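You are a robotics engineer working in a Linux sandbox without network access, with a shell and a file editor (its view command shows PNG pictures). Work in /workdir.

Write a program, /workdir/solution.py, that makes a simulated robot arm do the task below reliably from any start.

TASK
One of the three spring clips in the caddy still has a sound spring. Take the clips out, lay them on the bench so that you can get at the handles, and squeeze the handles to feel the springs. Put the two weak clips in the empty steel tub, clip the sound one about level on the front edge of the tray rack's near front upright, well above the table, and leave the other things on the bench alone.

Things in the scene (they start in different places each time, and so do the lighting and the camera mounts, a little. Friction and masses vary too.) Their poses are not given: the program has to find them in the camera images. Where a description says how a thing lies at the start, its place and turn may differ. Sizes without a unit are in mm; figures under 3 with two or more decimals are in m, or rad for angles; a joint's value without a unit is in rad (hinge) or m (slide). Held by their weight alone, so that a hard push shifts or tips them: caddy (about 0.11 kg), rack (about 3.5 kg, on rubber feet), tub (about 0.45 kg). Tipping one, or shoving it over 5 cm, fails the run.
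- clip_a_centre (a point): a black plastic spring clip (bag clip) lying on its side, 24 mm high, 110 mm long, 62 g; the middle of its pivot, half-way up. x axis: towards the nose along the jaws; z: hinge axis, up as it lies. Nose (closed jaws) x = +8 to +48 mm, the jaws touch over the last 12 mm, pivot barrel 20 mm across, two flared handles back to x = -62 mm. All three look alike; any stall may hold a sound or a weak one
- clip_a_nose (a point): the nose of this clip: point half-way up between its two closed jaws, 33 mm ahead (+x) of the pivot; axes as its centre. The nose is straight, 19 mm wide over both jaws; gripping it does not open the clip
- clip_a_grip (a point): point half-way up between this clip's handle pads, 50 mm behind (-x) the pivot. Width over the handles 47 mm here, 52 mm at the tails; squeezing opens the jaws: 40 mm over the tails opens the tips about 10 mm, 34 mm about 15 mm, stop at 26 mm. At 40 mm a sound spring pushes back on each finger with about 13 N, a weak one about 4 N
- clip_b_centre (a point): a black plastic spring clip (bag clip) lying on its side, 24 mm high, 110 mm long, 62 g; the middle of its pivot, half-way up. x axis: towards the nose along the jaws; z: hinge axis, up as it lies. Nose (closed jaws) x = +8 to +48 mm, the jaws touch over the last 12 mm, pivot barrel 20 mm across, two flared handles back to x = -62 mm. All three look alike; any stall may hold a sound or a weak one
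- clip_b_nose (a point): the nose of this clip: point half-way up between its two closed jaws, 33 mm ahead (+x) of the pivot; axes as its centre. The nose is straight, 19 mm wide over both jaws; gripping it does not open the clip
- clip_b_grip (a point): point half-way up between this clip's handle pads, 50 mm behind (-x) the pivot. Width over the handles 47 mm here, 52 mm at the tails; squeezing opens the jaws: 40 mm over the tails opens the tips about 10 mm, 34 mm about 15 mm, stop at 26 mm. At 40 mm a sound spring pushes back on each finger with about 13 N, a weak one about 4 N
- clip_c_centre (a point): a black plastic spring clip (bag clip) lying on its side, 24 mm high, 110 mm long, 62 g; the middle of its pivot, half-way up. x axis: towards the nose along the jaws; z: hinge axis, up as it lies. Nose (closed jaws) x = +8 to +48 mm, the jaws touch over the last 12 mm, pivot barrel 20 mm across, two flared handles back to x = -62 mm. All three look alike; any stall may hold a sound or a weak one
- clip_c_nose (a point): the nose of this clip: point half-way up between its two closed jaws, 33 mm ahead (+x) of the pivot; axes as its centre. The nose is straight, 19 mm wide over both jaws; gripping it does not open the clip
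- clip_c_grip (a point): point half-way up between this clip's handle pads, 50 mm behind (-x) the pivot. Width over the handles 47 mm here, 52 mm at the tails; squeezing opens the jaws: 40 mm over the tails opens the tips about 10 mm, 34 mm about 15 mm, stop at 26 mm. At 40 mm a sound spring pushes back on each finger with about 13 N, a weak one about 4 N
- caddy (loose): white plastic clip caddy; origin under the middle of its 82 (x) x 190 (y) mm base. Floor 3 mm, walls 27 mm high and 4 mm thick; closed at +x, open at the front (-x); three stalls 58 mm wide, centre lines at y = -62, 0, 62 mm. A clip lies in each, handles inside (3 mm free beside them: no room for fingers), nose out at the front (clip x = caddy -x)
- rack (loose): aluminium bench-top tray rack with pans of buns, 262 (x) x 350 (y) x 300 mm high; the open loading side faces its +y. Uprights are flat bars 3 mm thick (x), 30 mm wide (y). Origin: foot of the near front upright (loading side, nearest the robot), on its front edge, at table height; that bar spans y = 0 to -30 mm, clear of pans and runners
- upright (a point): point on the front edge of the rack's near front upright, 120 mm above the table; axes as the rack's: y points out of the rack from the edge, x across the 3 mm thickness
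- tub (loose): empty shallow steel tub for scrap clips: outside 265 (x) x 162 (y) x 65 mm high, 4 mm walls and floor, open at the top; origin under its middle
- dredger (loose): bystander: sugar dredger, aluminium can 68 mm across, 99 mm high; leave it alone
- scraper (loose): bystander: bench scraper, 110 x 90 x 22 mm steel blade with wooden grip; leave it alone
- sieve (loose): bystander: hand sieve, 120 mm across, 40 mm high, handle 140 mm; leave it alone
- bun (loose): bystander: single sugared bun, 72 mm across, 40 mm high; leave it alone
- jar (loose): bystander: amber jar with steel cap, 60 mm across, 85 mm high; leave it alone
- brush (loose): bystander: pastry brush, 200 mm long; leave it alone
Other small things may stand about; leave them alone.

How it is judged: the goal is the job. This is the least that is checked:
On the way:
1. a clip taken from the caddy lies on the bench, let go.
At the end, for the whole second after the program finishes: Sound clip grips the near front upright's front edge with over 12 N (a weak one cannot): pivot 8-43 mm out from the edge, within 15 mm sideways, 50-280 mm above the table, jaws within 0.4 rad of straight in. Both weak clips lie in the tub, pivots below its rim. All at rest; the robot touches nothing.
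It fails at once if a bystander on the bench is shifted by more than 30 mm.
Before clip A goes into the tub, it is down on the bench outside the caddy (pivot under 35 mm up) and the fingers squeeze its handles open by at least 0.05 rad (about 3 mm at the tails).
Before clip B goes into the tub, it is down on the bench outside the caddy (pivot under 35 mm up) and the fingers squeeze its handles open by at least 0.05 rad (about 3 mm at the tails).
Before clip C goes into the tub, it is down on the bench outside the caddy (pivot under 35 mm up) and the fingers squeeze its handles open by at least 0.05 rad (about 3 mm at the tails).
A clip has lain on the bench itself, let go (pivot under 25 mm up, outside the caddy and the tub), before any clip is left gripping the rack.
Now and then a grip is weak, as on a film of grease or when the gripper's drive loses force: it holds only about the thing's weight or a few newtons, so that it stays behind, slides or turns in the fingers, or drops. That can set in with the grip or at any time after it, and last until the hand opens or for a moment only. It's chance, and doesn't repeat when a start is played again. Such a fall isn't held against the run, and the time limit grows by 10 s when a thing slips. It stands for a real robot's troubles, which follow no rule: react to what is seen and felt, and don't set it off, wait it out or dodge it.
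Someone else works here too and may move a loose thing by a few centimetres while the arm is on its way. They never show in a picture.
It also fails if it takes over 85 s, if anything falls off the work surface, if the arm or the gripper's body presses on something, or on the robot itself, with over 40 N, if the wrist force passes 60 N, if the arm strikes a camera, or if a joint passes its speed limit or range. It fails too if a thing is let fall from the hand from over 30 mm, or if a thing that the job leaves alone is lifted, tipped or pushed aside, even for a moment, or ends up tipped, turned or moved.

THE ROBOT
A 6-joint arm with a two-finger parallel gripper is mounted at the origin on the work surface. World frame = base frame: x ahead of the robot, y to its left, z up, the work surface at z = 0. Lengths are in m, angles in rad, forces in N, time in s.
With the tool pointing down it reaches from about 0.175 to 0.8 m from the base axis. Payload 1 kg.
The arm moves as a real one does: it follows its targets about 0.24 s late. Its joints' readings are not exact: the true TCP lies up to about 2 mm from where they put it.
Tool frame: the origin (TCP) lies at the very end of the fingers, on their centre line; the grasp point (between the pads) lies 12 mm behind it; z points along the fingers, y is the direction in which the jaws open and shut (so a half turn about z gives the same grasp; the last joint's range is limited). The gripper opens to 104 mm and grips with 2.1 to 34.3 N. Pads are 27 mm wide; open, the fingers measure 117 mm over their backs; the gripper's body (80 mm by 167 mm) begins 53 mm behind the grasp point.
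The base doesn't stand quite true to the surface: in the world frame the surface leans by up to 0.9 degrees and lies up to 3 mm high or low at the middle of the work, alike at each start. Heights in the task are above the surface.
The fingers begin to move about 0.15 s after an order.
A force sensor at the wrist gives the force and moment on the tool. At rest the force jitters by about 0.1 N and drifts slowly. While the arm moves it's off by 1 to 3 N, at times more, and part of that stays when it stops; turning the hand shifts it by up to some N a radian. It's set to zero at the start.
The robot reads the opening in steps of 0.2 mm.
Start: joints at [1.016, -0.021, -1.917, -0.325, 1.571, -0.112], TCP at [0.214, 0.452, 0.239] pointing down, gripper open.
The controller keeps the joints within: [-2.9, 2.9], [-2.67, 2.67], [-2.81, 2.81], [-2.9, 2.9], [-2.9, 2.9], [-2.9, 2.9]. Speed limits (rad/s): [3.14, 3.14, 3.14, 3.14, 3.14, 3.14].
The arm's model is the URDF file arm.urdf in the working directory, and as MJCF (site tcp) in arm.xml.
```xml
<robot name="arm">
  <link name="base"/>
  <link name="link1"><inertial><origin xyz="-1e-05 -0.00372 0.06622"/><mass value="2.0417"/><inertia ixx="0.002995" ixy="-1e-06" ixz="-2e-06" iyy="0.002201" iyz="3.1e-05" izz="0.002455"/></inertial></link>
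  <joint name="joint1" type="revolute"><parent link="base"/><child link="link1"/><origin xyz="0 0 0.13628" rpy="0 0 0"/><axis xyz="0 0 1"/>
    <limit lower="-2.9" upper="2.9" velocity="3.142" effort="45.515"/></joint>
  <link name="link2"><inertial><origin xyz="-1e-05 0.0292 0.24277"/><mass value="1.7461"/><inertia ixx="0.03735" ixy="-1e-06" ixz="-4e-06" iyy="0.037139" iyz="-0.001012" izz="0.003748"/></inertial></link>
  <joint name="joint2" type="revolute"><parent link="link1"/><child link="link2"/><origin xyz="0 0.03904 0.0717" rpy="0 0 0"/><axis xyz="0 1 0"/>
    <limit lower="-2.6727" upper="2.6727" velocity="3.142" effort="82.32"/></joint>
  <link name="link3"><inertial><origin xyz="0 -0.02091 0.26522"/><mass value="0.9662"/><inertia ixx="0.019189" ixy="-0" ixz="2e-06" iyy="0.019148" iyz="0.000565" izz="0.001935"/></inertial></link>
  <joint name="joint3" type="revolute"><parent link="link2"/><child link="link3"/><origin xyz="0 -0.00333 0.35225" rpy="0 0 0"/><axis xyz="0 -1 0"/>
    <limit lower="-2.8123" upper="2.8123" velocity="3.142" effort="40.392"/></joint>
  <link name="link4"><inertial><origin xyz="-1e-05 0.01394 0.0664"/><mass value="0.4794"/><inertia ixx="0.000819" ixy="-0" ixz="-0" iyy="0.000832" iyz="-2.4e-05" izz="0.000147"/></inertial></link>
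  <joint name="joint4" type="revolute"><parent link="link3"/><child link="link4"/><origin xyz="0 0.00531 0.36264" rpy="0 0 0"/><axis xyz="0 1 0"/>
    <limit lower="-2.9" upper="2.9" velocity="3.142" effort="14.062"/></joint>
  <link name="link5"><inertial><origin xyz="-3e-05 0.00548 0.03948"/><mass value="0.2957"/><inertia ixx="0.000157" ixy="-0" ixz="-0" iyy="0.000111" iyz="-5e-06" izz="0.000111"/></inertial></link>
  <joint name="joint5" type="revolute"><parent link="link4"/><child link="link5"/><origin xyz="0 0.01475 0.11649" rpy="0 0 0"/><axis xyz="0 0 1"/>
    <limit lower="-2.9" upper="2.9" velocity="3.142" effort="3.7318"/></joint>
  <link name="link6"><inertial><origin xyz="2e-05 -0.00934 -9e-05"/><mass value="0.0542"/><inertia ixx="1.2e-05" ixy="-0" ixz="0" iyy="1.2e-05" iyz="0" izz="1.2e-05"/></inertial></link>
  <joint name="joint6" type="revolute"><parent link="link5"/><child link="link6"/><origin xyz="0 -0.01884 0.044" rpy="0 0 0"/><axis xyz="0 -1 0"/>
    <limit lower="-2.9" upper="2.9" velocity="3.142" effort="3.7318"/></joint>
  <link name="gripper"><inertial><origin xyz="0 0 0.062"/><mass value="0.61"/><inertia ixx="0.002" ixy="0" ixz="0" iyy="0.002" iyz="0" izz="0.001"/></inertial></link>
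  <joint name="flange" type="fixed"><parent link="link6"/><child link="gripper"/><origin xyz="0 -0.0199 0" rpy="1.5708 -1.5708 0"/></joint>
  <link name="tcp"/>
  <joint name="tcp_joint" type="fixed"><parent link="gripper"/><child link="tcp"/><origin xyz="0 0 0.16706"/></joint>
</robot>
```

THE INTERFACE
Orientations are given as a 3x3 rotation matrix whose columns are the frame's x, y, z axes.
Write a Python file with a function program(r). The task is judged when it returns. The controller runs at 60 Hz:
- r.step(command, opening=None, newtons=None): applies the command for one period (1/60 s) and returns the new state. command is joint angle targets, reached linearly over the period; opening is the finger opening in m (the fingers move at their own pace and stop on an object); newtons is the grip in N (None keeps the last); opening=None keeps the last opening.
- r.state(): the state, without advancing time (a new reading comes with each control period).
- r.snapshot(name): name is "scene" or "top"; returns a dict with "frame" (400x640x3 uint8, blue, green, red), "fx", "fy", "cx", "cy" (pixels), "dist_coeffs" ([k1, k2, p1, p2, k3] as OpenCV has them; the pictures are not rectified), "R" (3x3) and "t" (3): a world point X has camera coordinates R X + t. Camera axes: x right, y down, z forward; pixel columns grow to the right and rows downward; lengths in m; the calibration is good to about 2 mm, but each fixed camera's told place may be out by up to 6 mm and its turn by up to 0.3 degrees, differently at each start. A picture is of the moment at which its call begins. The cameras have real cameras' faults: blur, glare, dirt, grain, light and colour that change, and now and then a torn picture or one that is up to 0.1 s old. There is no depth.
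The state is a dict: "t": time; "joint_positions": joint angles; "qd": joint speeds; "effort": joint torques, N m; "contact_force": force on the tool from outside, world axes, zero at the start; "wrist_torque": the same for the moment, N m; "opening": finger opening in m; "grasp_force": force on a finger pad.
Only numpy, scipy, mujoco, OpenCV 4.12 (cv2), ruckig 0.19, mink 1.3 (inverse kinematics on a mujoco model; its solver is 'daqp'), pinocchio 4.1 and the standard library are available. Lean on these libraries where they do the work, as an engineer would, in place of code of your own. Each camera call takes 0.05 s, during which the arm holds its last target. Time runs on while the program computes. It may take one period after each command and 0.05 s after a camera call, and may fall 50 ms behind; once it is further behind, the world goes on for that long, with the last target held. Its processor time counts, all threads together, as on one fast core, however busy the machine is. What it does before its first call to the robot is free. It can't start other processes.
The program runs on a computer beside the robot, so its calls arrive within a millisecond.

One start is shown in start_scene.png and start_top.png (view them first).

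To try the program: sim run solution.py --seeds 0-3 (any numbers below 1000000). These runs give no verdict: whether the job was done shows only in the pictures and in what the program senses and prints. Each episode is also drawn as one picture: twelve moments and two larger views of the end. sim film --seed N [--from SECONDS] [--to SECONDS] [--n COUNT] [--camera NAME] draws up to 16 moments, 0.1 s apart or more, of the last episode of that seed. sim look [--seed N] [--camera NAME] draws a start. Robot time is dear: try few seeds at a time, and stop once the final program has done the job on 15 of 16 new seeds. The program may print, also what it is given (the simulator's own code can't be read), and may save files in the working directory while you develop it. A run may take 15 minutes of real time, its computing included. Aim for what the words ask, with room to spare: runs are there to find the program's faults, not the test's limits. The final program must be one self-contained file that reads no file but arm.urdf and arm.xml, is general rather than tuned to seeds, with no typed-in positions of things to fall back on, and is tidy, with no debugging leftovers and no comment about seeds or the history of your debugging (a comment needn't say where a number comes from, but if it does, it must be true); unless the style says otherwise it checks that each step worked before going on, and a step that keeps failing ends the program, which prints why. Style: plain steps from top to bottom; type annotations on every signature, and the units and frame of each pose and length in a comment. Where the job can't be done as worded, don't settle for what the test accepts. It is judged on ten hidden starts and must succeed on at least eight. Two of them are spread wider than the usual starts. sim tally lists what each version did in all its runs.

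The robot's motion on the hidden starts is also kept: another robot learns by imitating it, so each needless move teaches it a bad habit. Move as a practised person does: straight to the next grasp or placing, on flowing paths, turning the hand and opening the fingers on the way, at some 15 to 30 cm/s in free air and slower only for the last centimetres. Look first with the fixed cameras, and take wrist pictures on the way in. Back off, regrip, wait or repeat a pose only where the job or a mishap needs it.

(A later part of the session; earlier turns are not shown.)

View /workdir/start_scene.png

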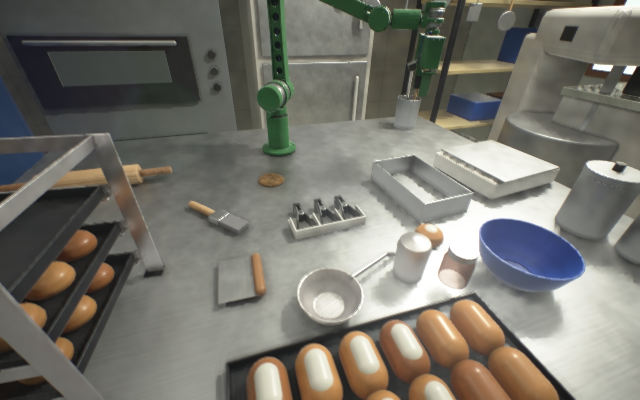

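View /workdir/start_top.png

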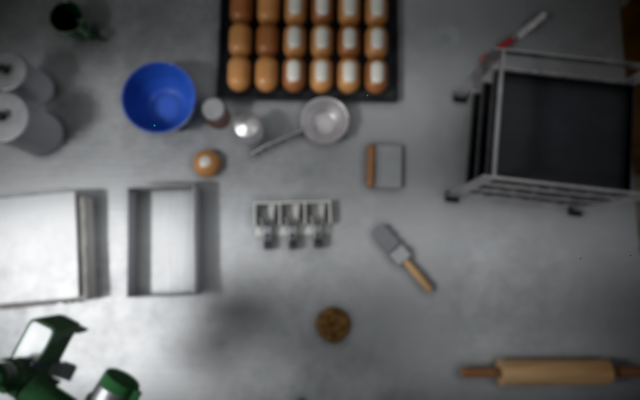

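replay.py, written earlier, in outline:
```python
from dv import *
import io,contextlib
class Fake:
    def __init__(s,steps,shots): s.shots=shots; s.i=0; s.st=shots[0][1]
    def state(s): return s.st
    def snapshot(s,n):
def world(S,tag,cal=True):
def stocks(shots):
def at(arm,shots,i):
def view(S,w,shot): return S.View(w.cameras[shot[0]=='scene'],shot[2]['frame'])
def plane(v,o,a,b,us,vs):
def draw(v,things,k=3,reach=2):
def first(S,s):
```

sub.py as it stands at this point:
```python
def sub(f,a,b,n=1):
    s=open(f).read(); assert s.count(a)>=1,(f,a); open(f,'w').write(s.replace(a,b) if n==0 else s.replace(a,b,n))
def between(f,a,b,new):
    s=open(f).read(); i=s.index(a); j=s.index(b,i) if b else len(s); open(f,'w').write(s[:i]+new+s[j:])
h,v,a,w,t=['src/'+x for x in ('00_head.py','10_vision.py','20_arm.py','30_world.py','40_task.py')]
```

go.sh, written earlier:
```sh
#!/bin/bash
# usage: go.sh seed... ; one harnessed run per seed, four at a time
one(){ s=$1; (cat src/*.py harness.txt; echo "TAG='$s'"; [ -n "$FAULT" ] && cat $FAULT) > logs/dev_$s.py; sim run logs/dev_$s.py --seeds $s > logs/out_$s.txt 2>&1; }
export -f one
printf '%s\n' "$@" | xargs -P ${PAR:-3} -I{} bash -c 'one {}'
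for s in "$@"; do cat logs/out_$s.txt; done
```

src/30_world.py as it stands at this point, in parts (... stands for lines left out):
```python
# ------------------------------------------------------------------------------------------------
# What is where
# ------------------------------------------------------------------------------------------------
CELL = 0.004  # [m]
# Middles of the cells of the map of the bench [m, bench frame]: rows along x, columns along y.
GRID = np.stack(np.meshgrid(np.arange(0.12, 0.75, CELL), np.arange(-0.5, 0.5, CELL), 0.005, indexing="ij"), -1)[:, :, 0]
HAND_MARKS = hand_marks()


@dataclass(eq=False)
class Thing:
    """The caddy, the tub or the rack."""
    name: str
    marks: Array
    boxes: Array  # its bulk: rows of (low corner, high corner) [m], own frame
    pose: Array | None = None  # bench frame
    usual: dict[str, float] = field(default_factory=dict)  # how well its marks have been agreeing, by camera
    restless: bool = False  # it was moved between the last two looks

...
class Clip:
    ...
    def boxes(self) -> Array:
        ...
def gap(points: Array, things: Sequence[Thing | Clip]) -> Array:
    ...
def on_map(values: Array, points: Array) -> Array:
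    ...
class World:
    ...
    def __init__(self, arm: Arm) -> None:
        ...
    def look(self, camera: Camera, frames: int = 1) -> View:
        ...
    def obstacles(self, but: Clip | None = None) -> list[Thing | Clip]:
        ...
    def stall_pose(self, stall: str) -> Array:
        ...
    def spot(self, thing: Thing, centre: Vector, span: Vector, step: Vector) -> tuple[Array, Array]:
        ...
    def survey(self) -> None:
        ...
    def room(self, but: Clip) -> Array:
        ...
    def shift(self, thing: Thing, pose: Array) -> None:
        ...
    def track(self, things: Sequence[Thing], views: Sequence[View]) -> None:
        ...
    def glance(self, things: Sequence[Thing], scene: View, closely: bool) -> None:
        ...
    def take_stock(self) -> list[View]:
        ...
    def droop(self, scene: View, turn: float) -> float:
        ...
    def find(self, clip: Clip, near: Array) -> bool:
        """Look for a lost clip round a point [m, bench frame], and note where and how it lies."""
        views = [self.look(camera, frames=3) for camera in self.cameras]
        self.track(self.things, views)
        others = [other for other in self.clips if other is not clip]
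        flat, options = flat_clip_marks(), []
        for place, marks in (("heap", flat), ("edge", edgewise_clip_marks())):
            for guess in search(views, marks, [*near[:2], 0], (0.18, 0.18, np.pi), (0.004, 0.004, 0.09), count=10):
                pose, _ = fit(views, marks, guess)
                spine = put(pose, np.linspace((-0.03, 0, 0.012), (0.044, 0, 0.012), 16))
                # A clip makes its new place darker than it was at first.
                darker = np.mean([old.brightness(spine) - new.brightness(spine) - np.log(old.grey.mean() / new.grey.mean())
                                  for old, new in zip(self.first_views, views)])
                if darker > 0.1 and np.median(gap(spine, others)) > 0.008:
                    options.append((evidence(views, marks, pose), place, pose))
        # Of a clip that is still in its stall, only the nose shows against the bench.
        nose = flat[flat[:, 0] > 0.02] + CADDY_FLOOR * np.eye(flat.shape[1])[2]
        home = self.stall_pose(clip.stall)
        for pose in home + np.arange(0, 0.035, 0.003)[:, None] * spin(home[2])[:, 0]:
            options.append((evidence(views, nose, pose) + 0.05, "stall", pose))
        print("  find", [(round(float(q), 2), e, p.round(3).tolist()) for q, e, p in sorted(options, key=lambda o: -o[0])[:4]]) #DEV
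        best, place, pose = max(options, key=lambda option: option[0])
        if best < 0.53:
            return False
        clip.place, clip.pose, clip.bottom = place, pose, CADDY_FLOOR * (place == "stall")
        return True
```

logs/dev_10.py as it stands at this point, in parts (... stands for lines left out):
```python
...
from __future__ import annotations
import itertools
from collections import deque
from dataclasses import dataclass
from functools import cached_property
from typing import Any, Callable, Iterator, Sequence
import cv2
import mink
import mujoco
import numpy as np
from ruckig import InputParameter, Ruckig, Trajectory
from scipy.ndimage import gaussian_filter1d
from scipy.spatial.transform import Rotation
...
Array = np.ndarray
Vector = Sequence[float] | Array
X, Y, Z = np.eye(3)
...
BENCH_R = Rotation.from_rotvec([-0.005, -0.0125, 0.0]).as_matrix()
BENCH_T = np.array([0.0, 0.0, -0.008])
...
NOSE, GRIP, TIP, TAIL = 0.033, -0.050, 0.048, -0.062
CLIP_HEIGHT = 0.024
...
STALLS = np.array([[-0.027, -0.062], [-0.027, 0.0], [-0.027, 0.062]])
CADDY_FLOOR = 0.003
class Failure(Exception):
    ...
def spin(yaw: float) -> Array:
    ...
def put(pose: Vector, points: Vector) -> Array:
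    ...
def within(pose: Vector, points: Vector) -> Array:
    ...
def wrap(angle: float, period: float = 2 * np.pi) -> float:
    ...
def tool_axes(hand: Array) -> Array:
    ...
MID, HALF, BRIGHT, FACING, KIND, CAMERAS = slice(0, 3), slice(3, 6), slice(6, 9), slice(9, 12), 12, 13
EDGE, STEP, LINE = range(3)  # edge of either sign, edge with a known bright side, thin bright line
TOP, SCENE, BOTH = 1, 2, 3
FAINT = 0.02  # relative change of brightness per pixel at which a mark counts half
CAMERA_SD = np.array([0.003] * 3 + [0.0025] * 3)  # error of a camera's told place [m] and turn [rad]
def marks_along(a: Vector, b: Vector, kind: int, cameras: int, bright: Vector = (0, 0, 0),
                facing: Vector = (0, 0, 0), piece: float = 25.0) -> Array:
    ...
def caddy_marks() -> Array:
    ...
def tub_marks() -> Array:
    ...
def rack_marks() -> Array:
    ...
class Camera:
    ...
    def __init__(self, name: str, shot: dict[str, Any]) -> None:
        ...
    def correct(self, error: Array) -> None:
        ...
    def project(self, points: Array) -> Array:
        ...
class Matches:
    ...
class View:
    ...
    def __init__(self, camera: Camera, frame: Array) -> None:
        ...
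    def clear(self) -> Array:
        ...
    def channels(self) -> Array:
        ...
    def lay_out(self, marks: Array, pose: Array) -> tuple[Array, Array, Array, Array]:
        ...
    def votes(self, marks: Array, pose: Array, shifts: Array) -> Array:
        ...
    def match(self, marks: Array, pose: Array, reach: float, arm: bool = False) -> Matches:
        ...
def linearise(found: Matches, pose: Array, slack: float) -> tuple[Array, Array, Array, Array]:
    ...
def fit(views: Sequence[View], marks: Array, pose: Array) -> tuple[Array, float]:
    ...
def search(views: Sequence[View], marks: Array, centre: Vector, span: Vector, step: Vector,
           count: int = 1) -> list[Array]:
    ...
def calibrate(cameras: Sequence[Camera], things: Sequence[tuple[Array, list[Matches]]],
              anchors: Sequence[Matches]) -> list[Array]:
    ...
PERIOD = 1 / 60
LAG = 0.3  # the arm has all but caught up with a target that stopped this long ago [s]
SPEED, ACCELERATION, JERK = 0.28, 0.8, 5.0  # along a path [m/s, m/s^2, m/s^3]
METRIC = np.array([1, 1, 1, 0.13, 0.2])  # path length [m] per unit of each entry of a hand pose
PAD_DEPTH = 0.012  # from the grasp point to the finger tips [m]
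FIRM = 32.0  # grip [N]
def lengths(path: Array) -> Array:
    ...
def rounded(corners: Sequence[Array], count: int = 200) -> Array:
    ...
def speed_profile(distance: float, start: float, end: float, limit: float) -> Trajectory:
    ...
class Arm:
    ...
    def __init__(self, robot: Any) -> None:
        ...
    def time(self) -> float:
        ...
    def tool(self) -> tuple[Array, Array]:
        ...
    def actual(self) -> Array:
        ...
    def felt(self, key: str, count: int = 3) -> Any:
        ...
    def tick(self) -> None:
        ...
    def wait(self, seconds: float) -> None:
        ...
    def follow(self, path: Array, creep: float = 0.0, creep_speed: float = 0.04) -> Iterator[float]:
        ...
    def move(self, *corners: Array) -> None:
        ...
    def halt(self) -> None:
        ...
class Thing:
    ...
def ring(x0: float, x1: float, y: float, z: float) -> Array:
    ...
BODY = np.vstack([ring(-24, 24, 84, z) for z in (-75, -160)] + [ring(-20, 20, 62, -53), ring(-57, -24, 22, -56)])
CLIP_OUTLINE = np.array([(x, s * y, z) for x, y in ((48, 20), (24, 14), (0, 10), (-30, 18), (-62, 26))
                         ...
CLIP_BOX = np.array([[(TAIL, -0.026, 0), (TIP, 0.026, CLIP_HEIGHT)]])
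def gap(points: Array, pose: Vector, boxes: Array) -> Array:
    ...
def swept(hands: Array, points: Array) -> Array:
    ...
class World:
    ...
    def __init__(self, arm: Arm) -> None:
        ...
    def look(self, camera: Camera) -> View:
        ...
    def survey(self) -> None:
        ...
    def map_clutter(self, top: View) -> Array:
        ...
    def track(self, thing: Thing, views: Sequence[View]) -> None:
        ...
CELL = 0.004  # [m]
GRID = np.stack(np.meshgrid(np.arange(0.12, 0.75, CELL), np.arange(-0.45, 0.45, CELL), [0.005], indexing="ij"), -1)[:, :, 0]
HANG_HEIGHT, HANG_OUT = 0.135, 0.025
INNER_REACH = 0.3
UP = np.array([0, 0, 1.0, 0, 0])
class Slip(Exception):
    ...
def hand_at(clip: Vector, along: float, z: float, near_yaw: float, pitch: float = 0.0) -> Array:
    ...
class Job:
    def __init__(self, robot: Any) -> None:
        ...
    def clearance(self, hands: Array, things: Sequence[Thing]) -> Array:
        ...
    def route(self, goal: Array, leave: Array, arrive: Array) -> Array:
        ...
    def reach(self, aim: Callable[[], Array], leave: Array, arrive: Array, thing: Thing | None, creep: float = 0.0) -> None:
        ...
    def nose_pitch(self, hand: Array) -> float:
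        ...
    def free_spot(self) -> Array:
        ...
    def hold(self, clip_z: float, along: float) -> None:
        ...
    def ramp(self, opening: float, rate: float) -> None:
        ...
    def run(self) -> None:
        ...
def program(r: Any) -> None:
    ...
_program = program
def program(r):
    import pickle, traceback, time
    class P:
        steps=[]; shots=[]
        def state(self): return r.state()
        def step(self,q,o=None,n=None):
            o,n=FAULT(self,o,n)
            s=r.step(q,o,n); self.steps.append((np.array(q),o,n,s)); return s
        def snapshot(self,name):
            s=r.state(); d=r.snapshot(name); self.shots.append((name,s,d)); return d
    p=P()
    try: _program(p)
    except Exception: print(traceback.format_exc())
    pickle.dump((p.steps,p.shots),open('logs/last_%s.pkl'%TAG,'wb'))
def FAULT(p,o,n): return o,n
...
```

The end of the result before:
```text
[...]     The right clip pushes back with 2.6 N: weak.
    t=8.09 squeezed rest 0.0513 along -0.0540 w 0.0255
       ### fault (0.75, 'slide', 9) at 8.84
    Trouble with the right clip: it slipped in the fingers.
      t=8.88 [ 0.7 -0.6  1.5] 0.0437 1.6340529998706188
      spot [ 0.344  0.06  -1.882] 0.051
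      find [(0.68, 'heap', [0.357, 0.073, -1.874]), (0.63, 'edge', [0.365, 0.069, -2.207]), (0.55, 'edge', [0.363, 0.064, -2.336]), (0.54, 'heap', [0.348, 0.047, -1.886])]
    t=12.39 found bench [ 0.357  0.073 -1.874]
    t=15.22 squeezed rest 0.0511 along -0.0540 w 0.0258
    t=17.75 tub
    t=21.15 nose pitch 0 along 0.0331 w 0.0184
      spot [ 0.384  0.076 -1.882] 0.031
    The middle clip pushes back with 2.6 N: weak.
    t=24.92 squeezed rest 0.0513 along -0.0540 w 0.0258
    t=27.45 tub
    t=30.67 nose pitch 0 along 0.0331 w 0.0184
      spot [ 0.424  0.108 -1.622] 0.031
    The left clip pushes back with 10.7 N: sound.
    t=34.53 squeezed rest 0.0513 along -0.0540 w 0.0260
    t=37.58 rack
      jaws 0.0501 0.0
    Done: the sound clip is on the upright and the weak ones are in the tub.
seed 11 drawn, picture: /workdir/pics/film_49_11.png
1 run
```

```bash
cd /workdir && cat t15.py | head -20; cat > t19.py <<'E'
from replay import *
from t15 import finds
S=mod(); ims=[]; tag=int(sys.argv[1]); near=np.array([float(x) for x in sys.argv[2:4]]+[0])
with contextlib.redirect_stdout(io.StringIO()): steps,shots,arm,w=world(S,tag)
F=finds(shots); st=stocks(shots)
with contextlib.redirect_stdout(io.StringIO()): at(arm,shots,st[0]); w.take_stock()
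for i in F[:2]:
    clip=w.clips[0]; clip.place='hand'; at(arm,shots,i); w.find(clip,near); at(arm,shots,i); V=[w.look(c,3) for c in w.cameras]
    for v in V: ims+=[around(v,near,draw(v,[],6),200,6),around(v,near,draw(v,[(S.edgewise_clip_marks() if clip.place=='edge' else S.flat_clip_marks(),clip.pose)],6),200,6)]
cv2.imwrite('a.png',grid(ims,4))
E
python t19.py 7 .39 .07; sim film --seed 7 --from 9.7 --to 15.2 --n 12
```

View /workdir/a.png

```text
from replay import *
S=mod(); ims=[]
def finds(shots): return [i for i in range(8,len(shots)-5) if [s[0] for s in shots[i:i+6]]==['top']*3+['scene']*3]
if __name__=='__main__':
  for tag,P in ((6,[.58,-.07,0]),(7,[.41,.07,0]),(9,[.42,.25,0])):
    with contextlib.redirect_stdout(io.StringIO()): steps,shots,arm,w=world(S,tag)
    for i in finds(shots):
        at(arm,shots,i); V=[w.look(c,3) for c in w.cameras]
        for v in V: ims.append(around(v,np.array(P),draw(v,[],3),200,3))
  cv2.imwrite('a.png',grid(ims,4))
  find [(0.68, 'edge', [0.39, 0.071, -2.204]), (0.64, 'heap', [0.38, 0.078, -1.926]), (0.62, 'edge', [0.39, 0.072, -2.377]), (0.6, 'heap', [0.403, 0.083, 1.065])]
  find [(0.7, 'edge', [0.394, 0.07, -2.2]), (0.67, 'edge', [0.392, 0.071, -2.316]), (0.65, 'heap', [0.383, 0.078, -1.93]), (0.61, 'heap', [0.408, 0.081, 1.093])]
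picture: /workdir/pics/part_2_7.png
```

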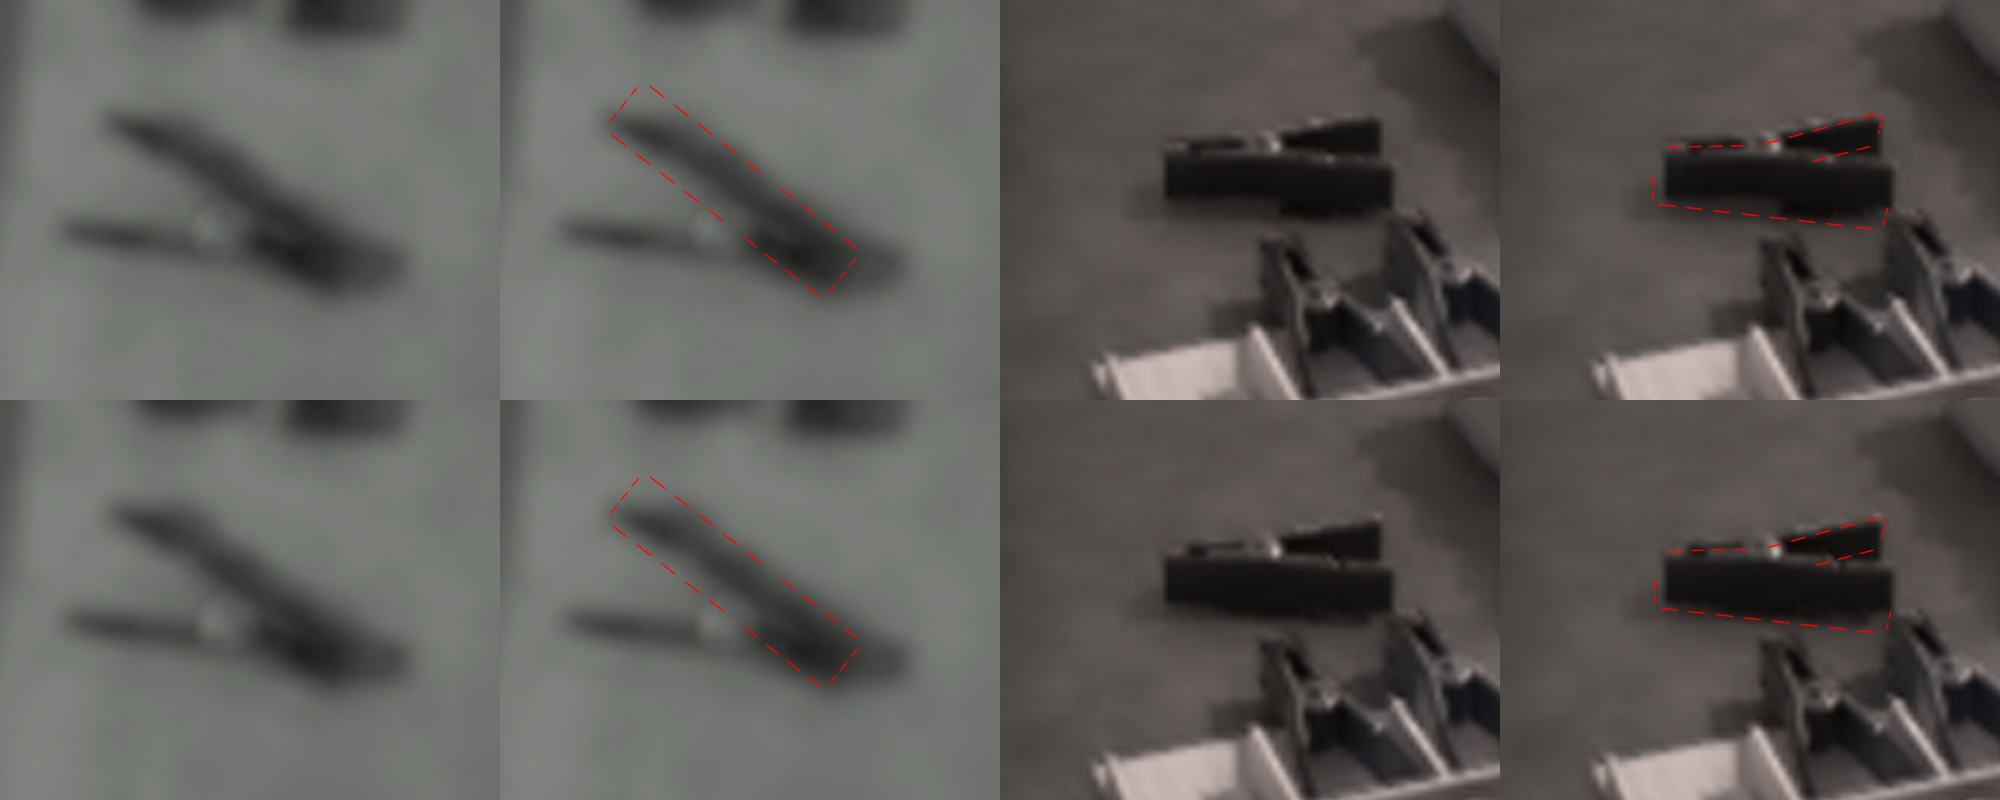

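```bash
cd /workdir && python - <<'E'
from sub import *
between(w,"        flat, options = flat_clip_marks(), []","        # Of a clip that is still in its stall",'''        flat, options = flat_clip_marks(), []
        # An edgewise clip looks much like one half of a flat one, so it has to show more plainly.
        for place, marks, handicap in (("heap", flat, 0.15), ("edge", edgewise_clip_marks(), 0.26)):
            for guess in search(views, marks, [*near[:2], 0], (0.18, 0.18, np.pi), (0.004, 0.004, 0.09), count=10):
                pose, _ = fit(views, marks, guess)
                limbs = put(pose, LIMBS[place])
                # Each limb of a clip makes its new place darker than it was at first.
                darker = np.mean([np.median(old.brightness(limbs) - new.brightness(limbs), 1)
                                  - np.log(old.grey.mean() / new.grey.mean())
                                  for old, new in zip(self.first_views, views)], 0).min()
                if darker > 0.05 and np.median(gap(limbs, others)) > 0.008:
                    options.append((evidence(views, marks, pose) + min(darker / 2, 0.2) - handicap, place, pose))
''')
sub(w,"HAND_MARKS = hand_marks()\n",'''HAND_MARKS = hand_marks()
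# Points along the nose and each handle of a clip that lies flat or stands on edge [m], own frame.
LIMBS = {"heap": np.linspace([(15, 0, 14), (-30, 11, 14), (-30, -11, 14)],
                             [(44, 0, 14), (-58, 21, 14), (-58, -21, 14)], 9, axis=1) / 1000,
         "edge": np.linspace([(15, 0, 14), (-30, 0, 35), (-30, 0, 8)],
                             [(44, 0, 10), (-56, 0, 47), (-58, 0, 3)], 9, axis=1) / 1000}
''')
sub('harness.txt',"    pickle.dump((p.steps,p.shots),","    pickle.dump((p.steps,p.shots[:130]),")
E
cat > t19.py <<'E'
from replay import *
from t15 import finds
S=mod(); ims=[]
for tag in map(int,sys.argv[1:]):
  near=np.array([.42,.05,0])
  with contextlib.redirect_stdout(io.StringIO()): steps,shots,arm,w=world(S,tag)
  F=finds(shots); st=stocks(shots)
  with contextlib.redirect_stdout(io.StringIO()): at(arm,shots,st[0]); w.take_stock()
  for n,i in enumerate(F[:4]):
    clip=w.clips[n//2 if tag>11 else 0]; clip.place='hand'; at(arm,shots,i); print(tag,n,end=''); w.find(clip,near); at(arm,shots,i); V=[w.look(c,3) for c in w.cameras]
    if n%2==0:
      for v in V: ims+=[around(v,np.r_[clip.pose[:2],0],draw(v,[(S.edgewise_clip_marks() if clip.place=='edge' else S.flat_clip_marks(),clip.pose)],5),150,5)]
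cv2.imwrite('a.png',grid(ims,4))
E
python t19.py 7 11 12 13 15 | grep find
```

View /workdir/a.png

```text
7 0  find [(0.69, 'heap', [0.38, 0.079, -1.923]), (0.63, 'edge', [0.391, 0.071, -2.204]), (0.59, 'heap', [0.404, 0.083, 1.096]), (0.55, 'edge', [0.388, 0.069, -2.364])]
7 1  find [(0.7, 'heap', [0.382, 0.078, -1.913]), (0.66, 'heap', [0.405, 0.083, 0.987]), (0.63, 'edge', [0.394, 0.07, -2.203]), (0.59, 'edge', [0.39, 0.068, -2.32])]
7 2  find [(0.71, 'heap', [0.388, 0.077, -1.946]), (0.64, 'heap', [0.413, 0.08, 1.076]), (0.63, 'edge', [0.401, 0.07, -2.142]), (0.59, 'edge', [0.398, 0.071, -2.318])]
7 3  find [(0.7, 'heap', [0.393, 0.077, -1.933]), (0.61, 'edge', [0.405, 0.069, -2.242]), (0.58, 'heap', [0.418, 0.079, 1.062]), (0.56, 'heap', [0.39, 0.053, -1.868])]
11 0  find [(0.73, 'heap', [0.356, 0.072, -1.873]), (0.57, 'edge', [0.364, 0.068, -2.197]), (0.53, 'heap', [0.351, 0.09, 1.684]), (0.51, 'heap', [0.378, 0.079, 1.141])]
12 0  find [(0.74, 'heap', [0.384, 0.041, -2.035]), (0.56, 'edge', [0.391, 0.038, -2.333]), (0.53, 'heap', [0.396, 0.053, 0.895]), (0.45, 'heap', [0.396, 0.03, -2.478])]
12 1  find [(0.72, 'heap', [0.383, 0.04, -2.038]), (0.55, 'edge', [0.392, 0.038, -2.327]), (0.53, 'heap', [0.396, 0.053, 0.885]), (0.49, 'heap', [0.374, 0.059, 1.272])]
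12 2  find [(0.52, 'heap', [0.422, 0.086, -2.229]), (0.44, 'edge', [0.4, 0.063, -2.243]), (0.39, 'edge', [0.42, 0.099, 1.07]), (0.32, 'heap', [0.499, 0.161, 0.616])]
12 3  find [(0.52, 'heap', [0.422, 0.086, -2.232]), (0.46, 'edge', [0.4, 0.063, -2.246]), (0.38, 'edge', [0.431, 0.12, 1.156]), (0.37, 'edge', [0.425, 0.095, 0.94])]
13 0  find [(0.77, 'heap', [0.415, 0.056, -2.107]), (0.57, 'edge', [0.423, 0.05, -2.44]), (0.52, 'heap', [0.415, 0.074, 1.55]), (0.49, 'heap', [0.432, 0.061, 1.046])]
13 1  find [(0.76, 'heap', [0.415, 0.056, -2.103]), (0.57, 'edge', [0.423, 0.052, -2.434]), (0.55, 'heap', [0.416, 0.074, 1.536]), (0.52, 'heap', [0.397, 0.03, -2.085])]
13 2  find [(0.5, 'heap', [0.457, 0.094, -2.498]), (0.5, 'edge', [0.493, 0.1, 0.421]), (0.42, 'edge', [0.484, 0.101, -2.701]), (0.35, 'edge', [0.473, 0.09, 0.373])]
13 3  find [(0.49, 'heap', [0.457, 0.093, -2.504]), (0.47, 'edge', [0.493, 0.1, 0.414]), (0.45, 'edge', [0.473, 0.09, 0.515]), (0.41, 'edge', [0.485, 0.1, -2.692])]
15 0  find [(0.71, 'edge', [0.429, 0.027, -1.448]), (0.7, 'edge', [0.432, 0.027, -1.347]), (0.6, 'heap', [0.426, 0.022, -1.328]), (0.52, 'edge', [0.432, 0.012, -1.562])]
15 1  find [(0.7, 'edge', [0.429, 0.027, -1.445]), (0.64, 'edge', [0.421, 0.028, -1.648]), (0.61, 'heap', [0.427, 0.023, -1.324]), (0.51, 'edge', [0.432, 0.012, -1.57])]
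  find [(0.73, 'heap', [0.507, 0.081, -2.431]), (0.63, 'heap', [0.484, 0.062, -2.406]), (0.56, 'edge', [0.511, 0.076, -2.716]), (0.5, 'heap', [0.513, 0.096, 1.161])]
  find [(0.73, 'heap', [0.507, 0.081, -2.43]), (0.64, 'heap', [0.484, 0.062, -2.407]), (0.58, 'edge', [0.511, 0.075, -2.717]), (0.52, 'heap', [0.513, 0.096, 1.145])]
```

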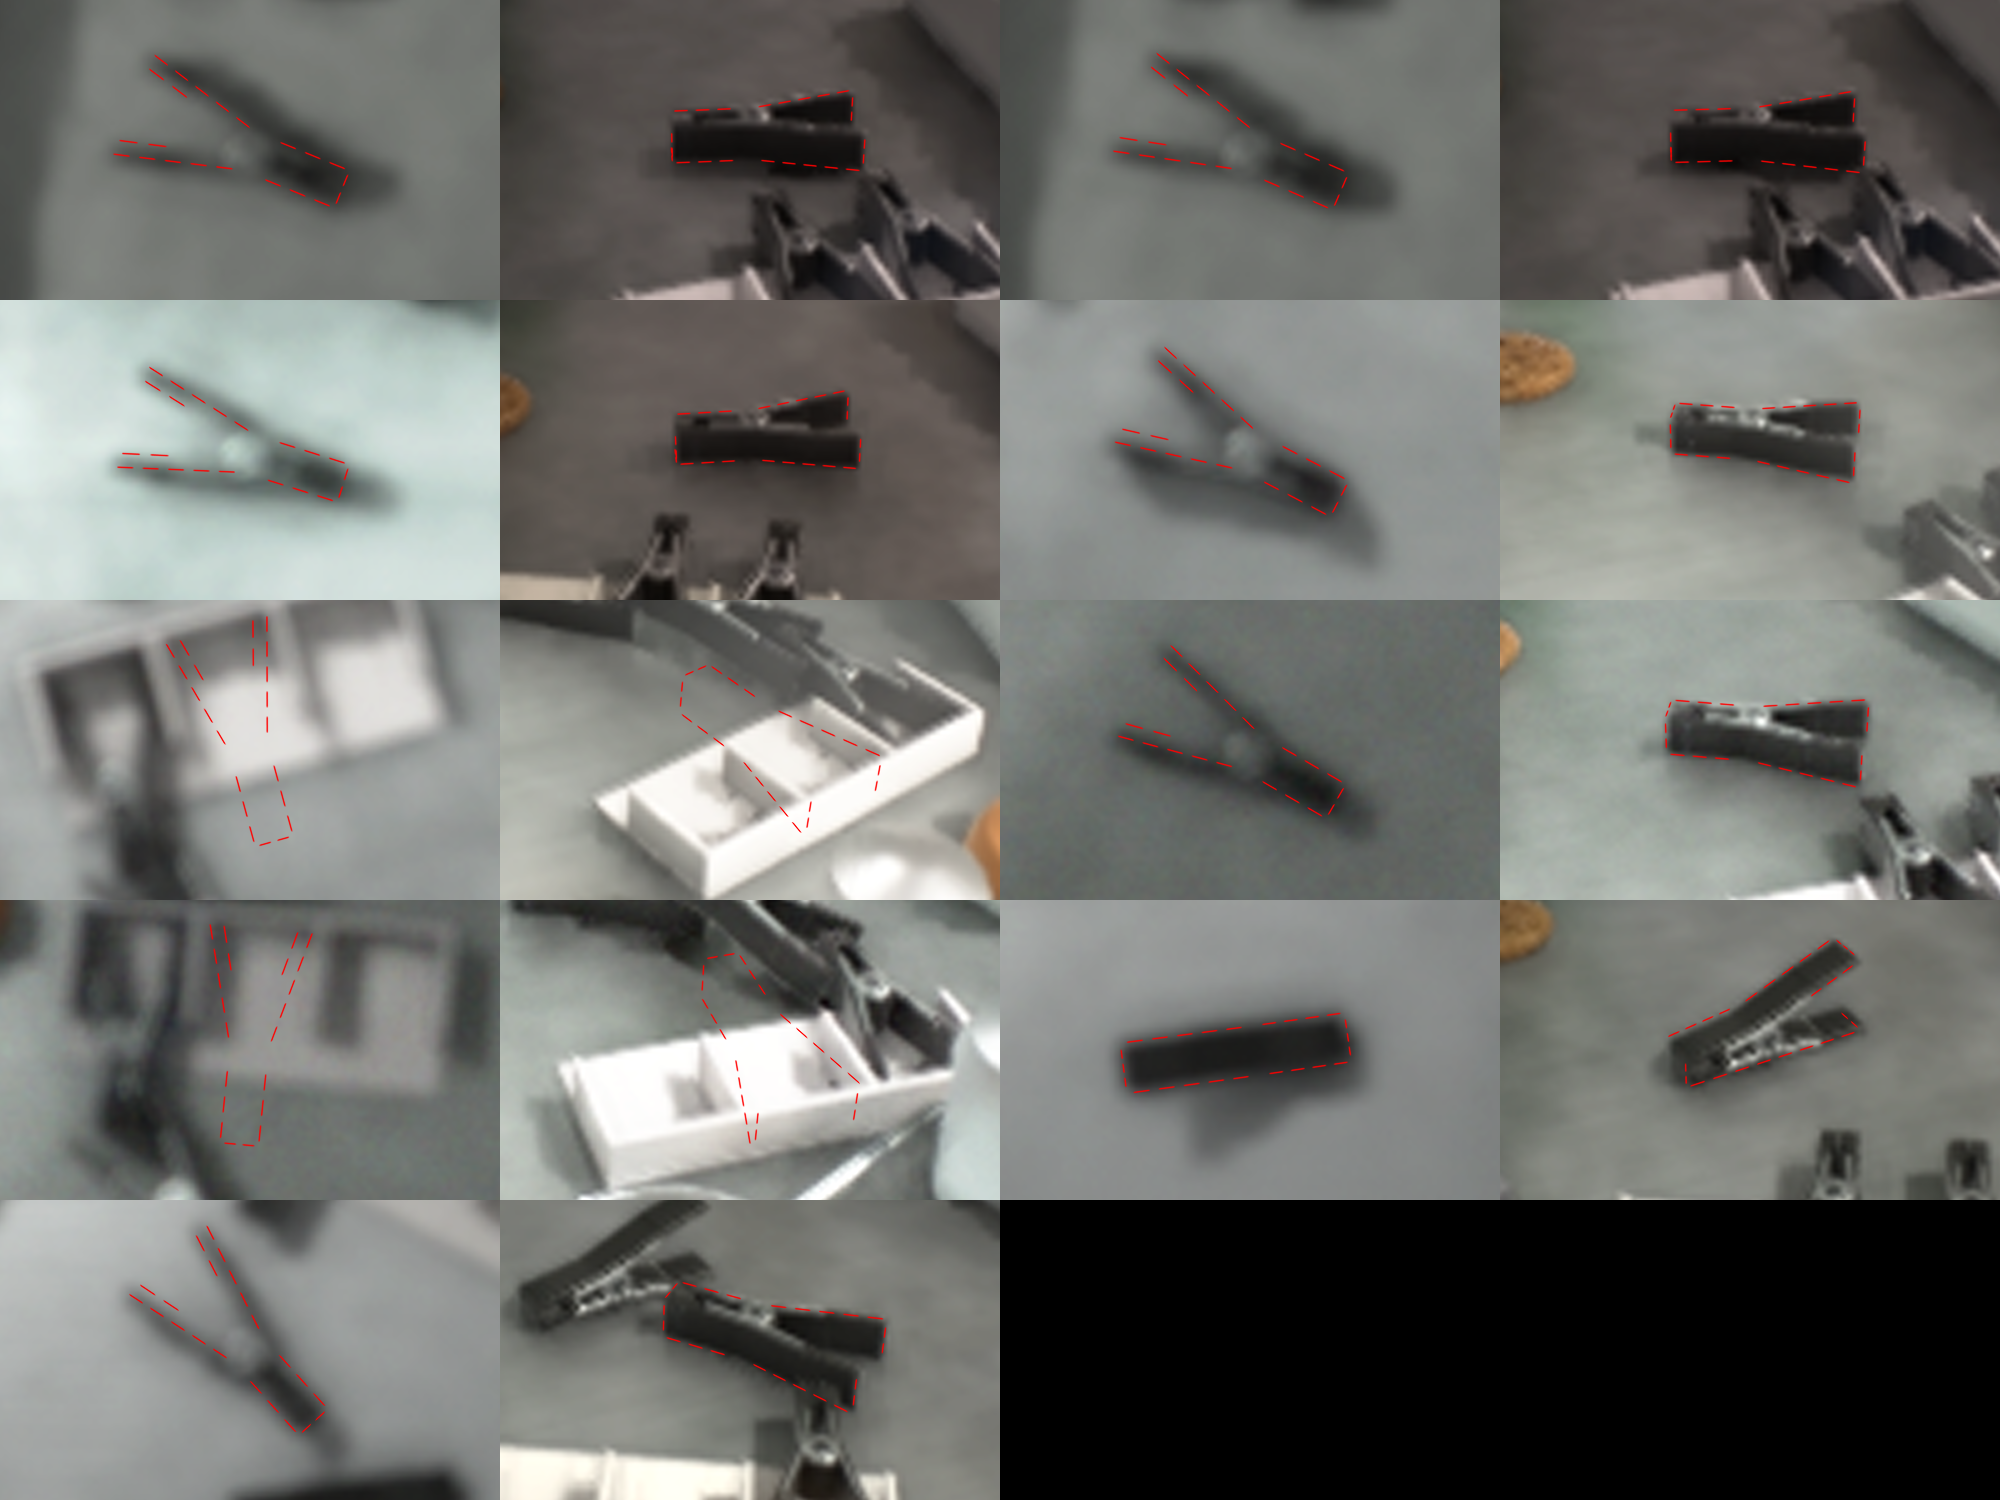

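```bash
cd /workdir && cat > faults/15 <<'E'
_scrap,_hang=Job.scrap,Job.hang
def _detour(f):
    def g(self,clip):
        if not hasattr(self,'once'):
            self.once=1; goal=self.arm.hand.copy(); goal[:4]=(.36,-.17,.13,1.5); self.reach(lambda:goal,0*UP); self.arm.wait(.3)
        f(self,clip)
    return g
Job.scrap,Job.hang=_detour(_scrap),_detour(_hang)
FAULTS={2:(0.75,'slide',9)}
E
cp faults/15 faults/11; echo "FAULTS={2:(1.5,'weak',9)}" > faults/16; echo "FAULTS={2:(0.5,'weak',9),5:(1.3,'weak',9)}" > faults/7
FAULT=1 PAR=4 ./go.sh 7 11 15 16 | grep -v -e calib -e 'spot [ctr]' -e 'search tub'
```

```text
seed 7: ran (47.94 s, 1.21 s of it while the program computed)
  peaks (forces smoothed over 0.04 s; joint_speed as a share of its limit): {'wrist_N': 5.87, 'joint_speed': 0.7}
  printed:
    survey 0.6417 [([0.532, 0.044, -0.106], [0.75, 0.65]), ([0.39, 0.324, -0.117], [0.14, 0.65]), ([0.504, -0.356, 0.067], [0.64, 0.46])]
      t=3.91 track tub [ 0.5 -2.1 -1. ] q 0.43/0.40
    t=3.99 nose pitch 0 along 0.0345 w 0.0184
      spot [ 0.376  0.06  -1.622] 0.03
    The right clip pushes back with 10.7 N: sound.
    t=7.69 squeezed rest 0.0513 along -0.0540 w 0.0260
       ### fault (0.5, 'weak', 9) at 8.18
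    Trouble with the right clip: it slipped in the fingers.
      t=8.19 [-0.7  0.4 -1.7] 0.05681 1.9820483046351
      find [(0.69, 'heap', [0.379, 0.078, -1.908]), (0.64, 'heap', [0.402, 0.083, 1.068]), (0.63, 'edge', [0.39, 0.07, -2.206]), (0.58, 'heap', [0.393, 0.068, -2.376])]
    t=10.62 found bench [ 0.379  0.078 -1.908]
    t=13.53 squeezed rest 0.0513 along -0.0540 w 0.0262
    t=16.58 rack
      jaws 0.0501 0.2
    t=20.45 nose pitch 0 along 0.0332 w 0.0184
      spot [ 0.376  0.06  -1.622] 0.03
    The middle clip pushes back with 2.6 N: weak.
    t=24.15 squeezed rest 0.0513 along -0.0540 w 0.0253
       ### fault (1.3, 'weak', 9) at 25.43
    Trouble with the middle clip: it slipped in the fingers.
      t=25.47 [ 1.3 -0.6  0.1] 0.043930000000000004 1.6270974482176825
      spot [ 0.368  0.068 -1.622] 0.034
      find [(0.71, 'heap', [0.37, 0.071, -1.676]), (0.56, 'heap', [0.367, 0.046, -1.631]), (0.55, 'edge', [0.377, 0.071, -1.876]), (0.55, 'heap', [0.385, 0.084, 1.443])]
    t=30.88 found bench [ 0.37   0.071 -1.676]
    t=34.06 squeezed rest 0.0513 along -0.0540 w 0.0260
    t=36.46 tub
    t=39.17 nose pitch 0 along 0.0333 w 0.0184
      spot [ 0.376  0.068 -1.622] 0.029
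    The left clip pushes back with 2.6 N: weak.
    t=42.92 squeezed rest 0.0513 along -0.0540 w 0.0253
    t=45.34 tub
    Done: the sound clip is on the upright and the weak ones are in the tub.
seed 7 drawn, picture: /workdir/pics/film_53_7.png
1 run
seed 11: stopped at 18.98 s: joint 4 passed its speed limit (18.98 s, 0.67 s of it while the program computed)
  peaks (forces smoothed over 0.04 s; joint_speed as a share of its limit): {'wrist_N': 11.35, 'joint_speed': 1.12}
  printed:
    survey 0.7167 [([0.497, -0.043, -0.518], [0.74, 0.8]), ([0.382, 0.359, 0.034], [0.35, 0.59]), ([0.458, -0.342, -0.072], [0.59, 0.4])]
    t=4.22 nose pitch 0 along 0.0335 w 0.0184
      spot [ 0.352  0.02  -1.882] 0.031
    The right clip pushes back with 2.6 N: weak.
    t=7.98 squeezed rest 0.0513 along -0.0540 w 0.0255
       ### fault (0.75, 'slide', 9) at 8.73
    Trouble with the right clip: it slipped in the fingers.
      t=8.77 [-0.4  0.6  0.7] 0.0437 1.636029373621568
      spot [ 0.352  0.02  -1.882] 0.031
      find [(0.71, 'edge', [0.375, -0.012, -1.566]), (0.62, 'edge', [0.379, -0.009, -1.439]), (0.58, 'heap', [0.372, -0.013, -1.399]), (0.47, 'heap', [0.373, 0.006, 1.43])]
    t=13.42 found edge [ 0.375 -0.012 -1.566]
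seed 11 drawn, picture: /workdir/pics/film_54_11.png
1 run
seed 15: ran (43.52 s, 2.53 s of it while the program computed)
  peaks (forces smoothed over 0.04 s; joint_speed as a share of its limit): {'wrist_N': 12.73, 'joint_speed': 0.97}
  printed:
    survey 0.625 [([0.609, -0.01, -0.512], [0.67, 0.57]), ([0.406, 0.371, 0.114], [0.46, 0.54]), ([0.445, -0.334, 0.095], [0.47, 0.56])]
      t=4.11 track tub [-0.1 -2.1  0.5] q 0.48/0.50
    t=4.19 nose pitch 0 along 0.0339 w 0.0184
      spot [ 0.44   0.052 -1.622] 0.033
    The right clip pushes back with 2.6 N: weak.
    t=8.07 squeezed rest 0.0513 along -0.0540 w 0.0253
       ### fault (0.75, 'slide', 9) at 8.82
    Trouble with the right clip: it slipped in the fingers.
      t=8.86 [-0.3  0.   0.2] 0.043930000000000004 1.6229256711085327
      spot [ 0.416  0.028 -1.622] 0.03
      find [(0.7, 'edge', [0.43, 0.028, -1.413]), (0.61, 'edge', [0.421, 0.027, -1.634]), (0.57, 'heap', [0.432, 0.026, -1.346]), (0.49, 'edge', [0.428, 0.042, 1.701])]
    t=13.66 found edge [ 0.43   0.028 -1.413]
      find [(0.71, 'edge', [0.447, 0.031, -1.372]), (0.7, 'edge', [0.445, 0.031, -1.438]), (0.59, 'heap', [0.441, 0.026, -1.374]), (0.55, 'edge', [0.447, 0.018, -1.505])]
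    t=20.52 found edge [ 0.447  0.031 -1.372]
      find [(0.7, 'edge', [0.466, 0.039, -1.396]), (0.62, 'edge', [0.458, 0.039, -1.605]), (0.55, 'heap', [0.467, 0.037, -1.271]), (0.52, 'heap', [0.467, 0.054, 1.735])]
    t=27.26 found edge [ 0.466  0.039 -1.396]
      find [(0.71, 'edge', [0.485, 0.044, -1.378]), (0.7, 'edge', [0.483, 0.043, -1.459]), (0.62, 'heap', [0.479, 0.04, -1.369]), (0.48, 'edge', [0.481, 0.057, 1.643])]
    t=34.25 found edge [ 0.485  0.044 -1.378]
      find [(0.71, 'edge', [0.503, 0.051, -1.416]), (0.61, 'heap', [0.506, 0.047, -1.306]), (0.51, 'edge', [0.511, 0.056, -1.11]), (0.48, 'edge', [0.501, 0.067, 1.674])]
    t=41.49 found edge [ 0.503  0.051 -1.416]
    Stopped: the right clip keeps slipping.
seed 15 drawn, picture: /workdir/pics/film_55_15.png
1 run
seed 16: ran (16.58 s, 1.42 s of it while the program computed)
  peaks (forces smoothed over 0.04 s; joint_speed as a share of its limit): {'wrist_N': 2.93, 'joint_speed': 0.67}; upsets: ['rack was moved 20 mm at 9.4 s']
  printed:
    survey 0.7583 [([0.527, -0.026, -0.511], [0.78, 0.46]), ([0.536, 0.227, -0.098], [0.48, 0.45]), ([0.393, -0.376, -0.002], [0.54, 0.55])]
    t=4.24 nose pitch 0 along 0.0342 w 0.0184
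      spot [ 0.352  0.012 -1.882] 0.026
    The right clip pushes back with 10.7 N: sound.
    t=8.08 squeezed rest 0.0513 along -0.0540 w 0.0258
       ### fault (1.5, 'weak', 9) at 9.58
    Trouble with the right clip: it slipped in the fingers.
      t=9.60 [0.5 0.4 0.6] 0.05612 2.173551665036939
      t=11.90 search rack [19.2 -4.   0.3] q 0.02->0.57/0.55
      t=11.90 track rack [19.2 -4.   0.3] q 0.57/0.55
      find [(0.41, 'edge', [0.407, -0.189, -3.09]), (0.4, 'heap', [0.407, -0.177, -2.792]), (0.39, 'heap', [0.387, -0.186, -2.856]), (0.34, 'heap', [0.424, -0.19, 0.132])]
      find [(0.42, 'edge', [0.407, -0.189, -3.087]), (0.41, 'heap', [0.407, -0.178, -2.783]), (0.33, 'heap', [0.425, -0.19, 0.148]), (0.31, 'heap', [0.394, -0.199, -2.59])]
    Stopped: cannot find the right clip again.
seed 16 drawn, picture: /workdir/pics/film_56_16.png
1 run
```

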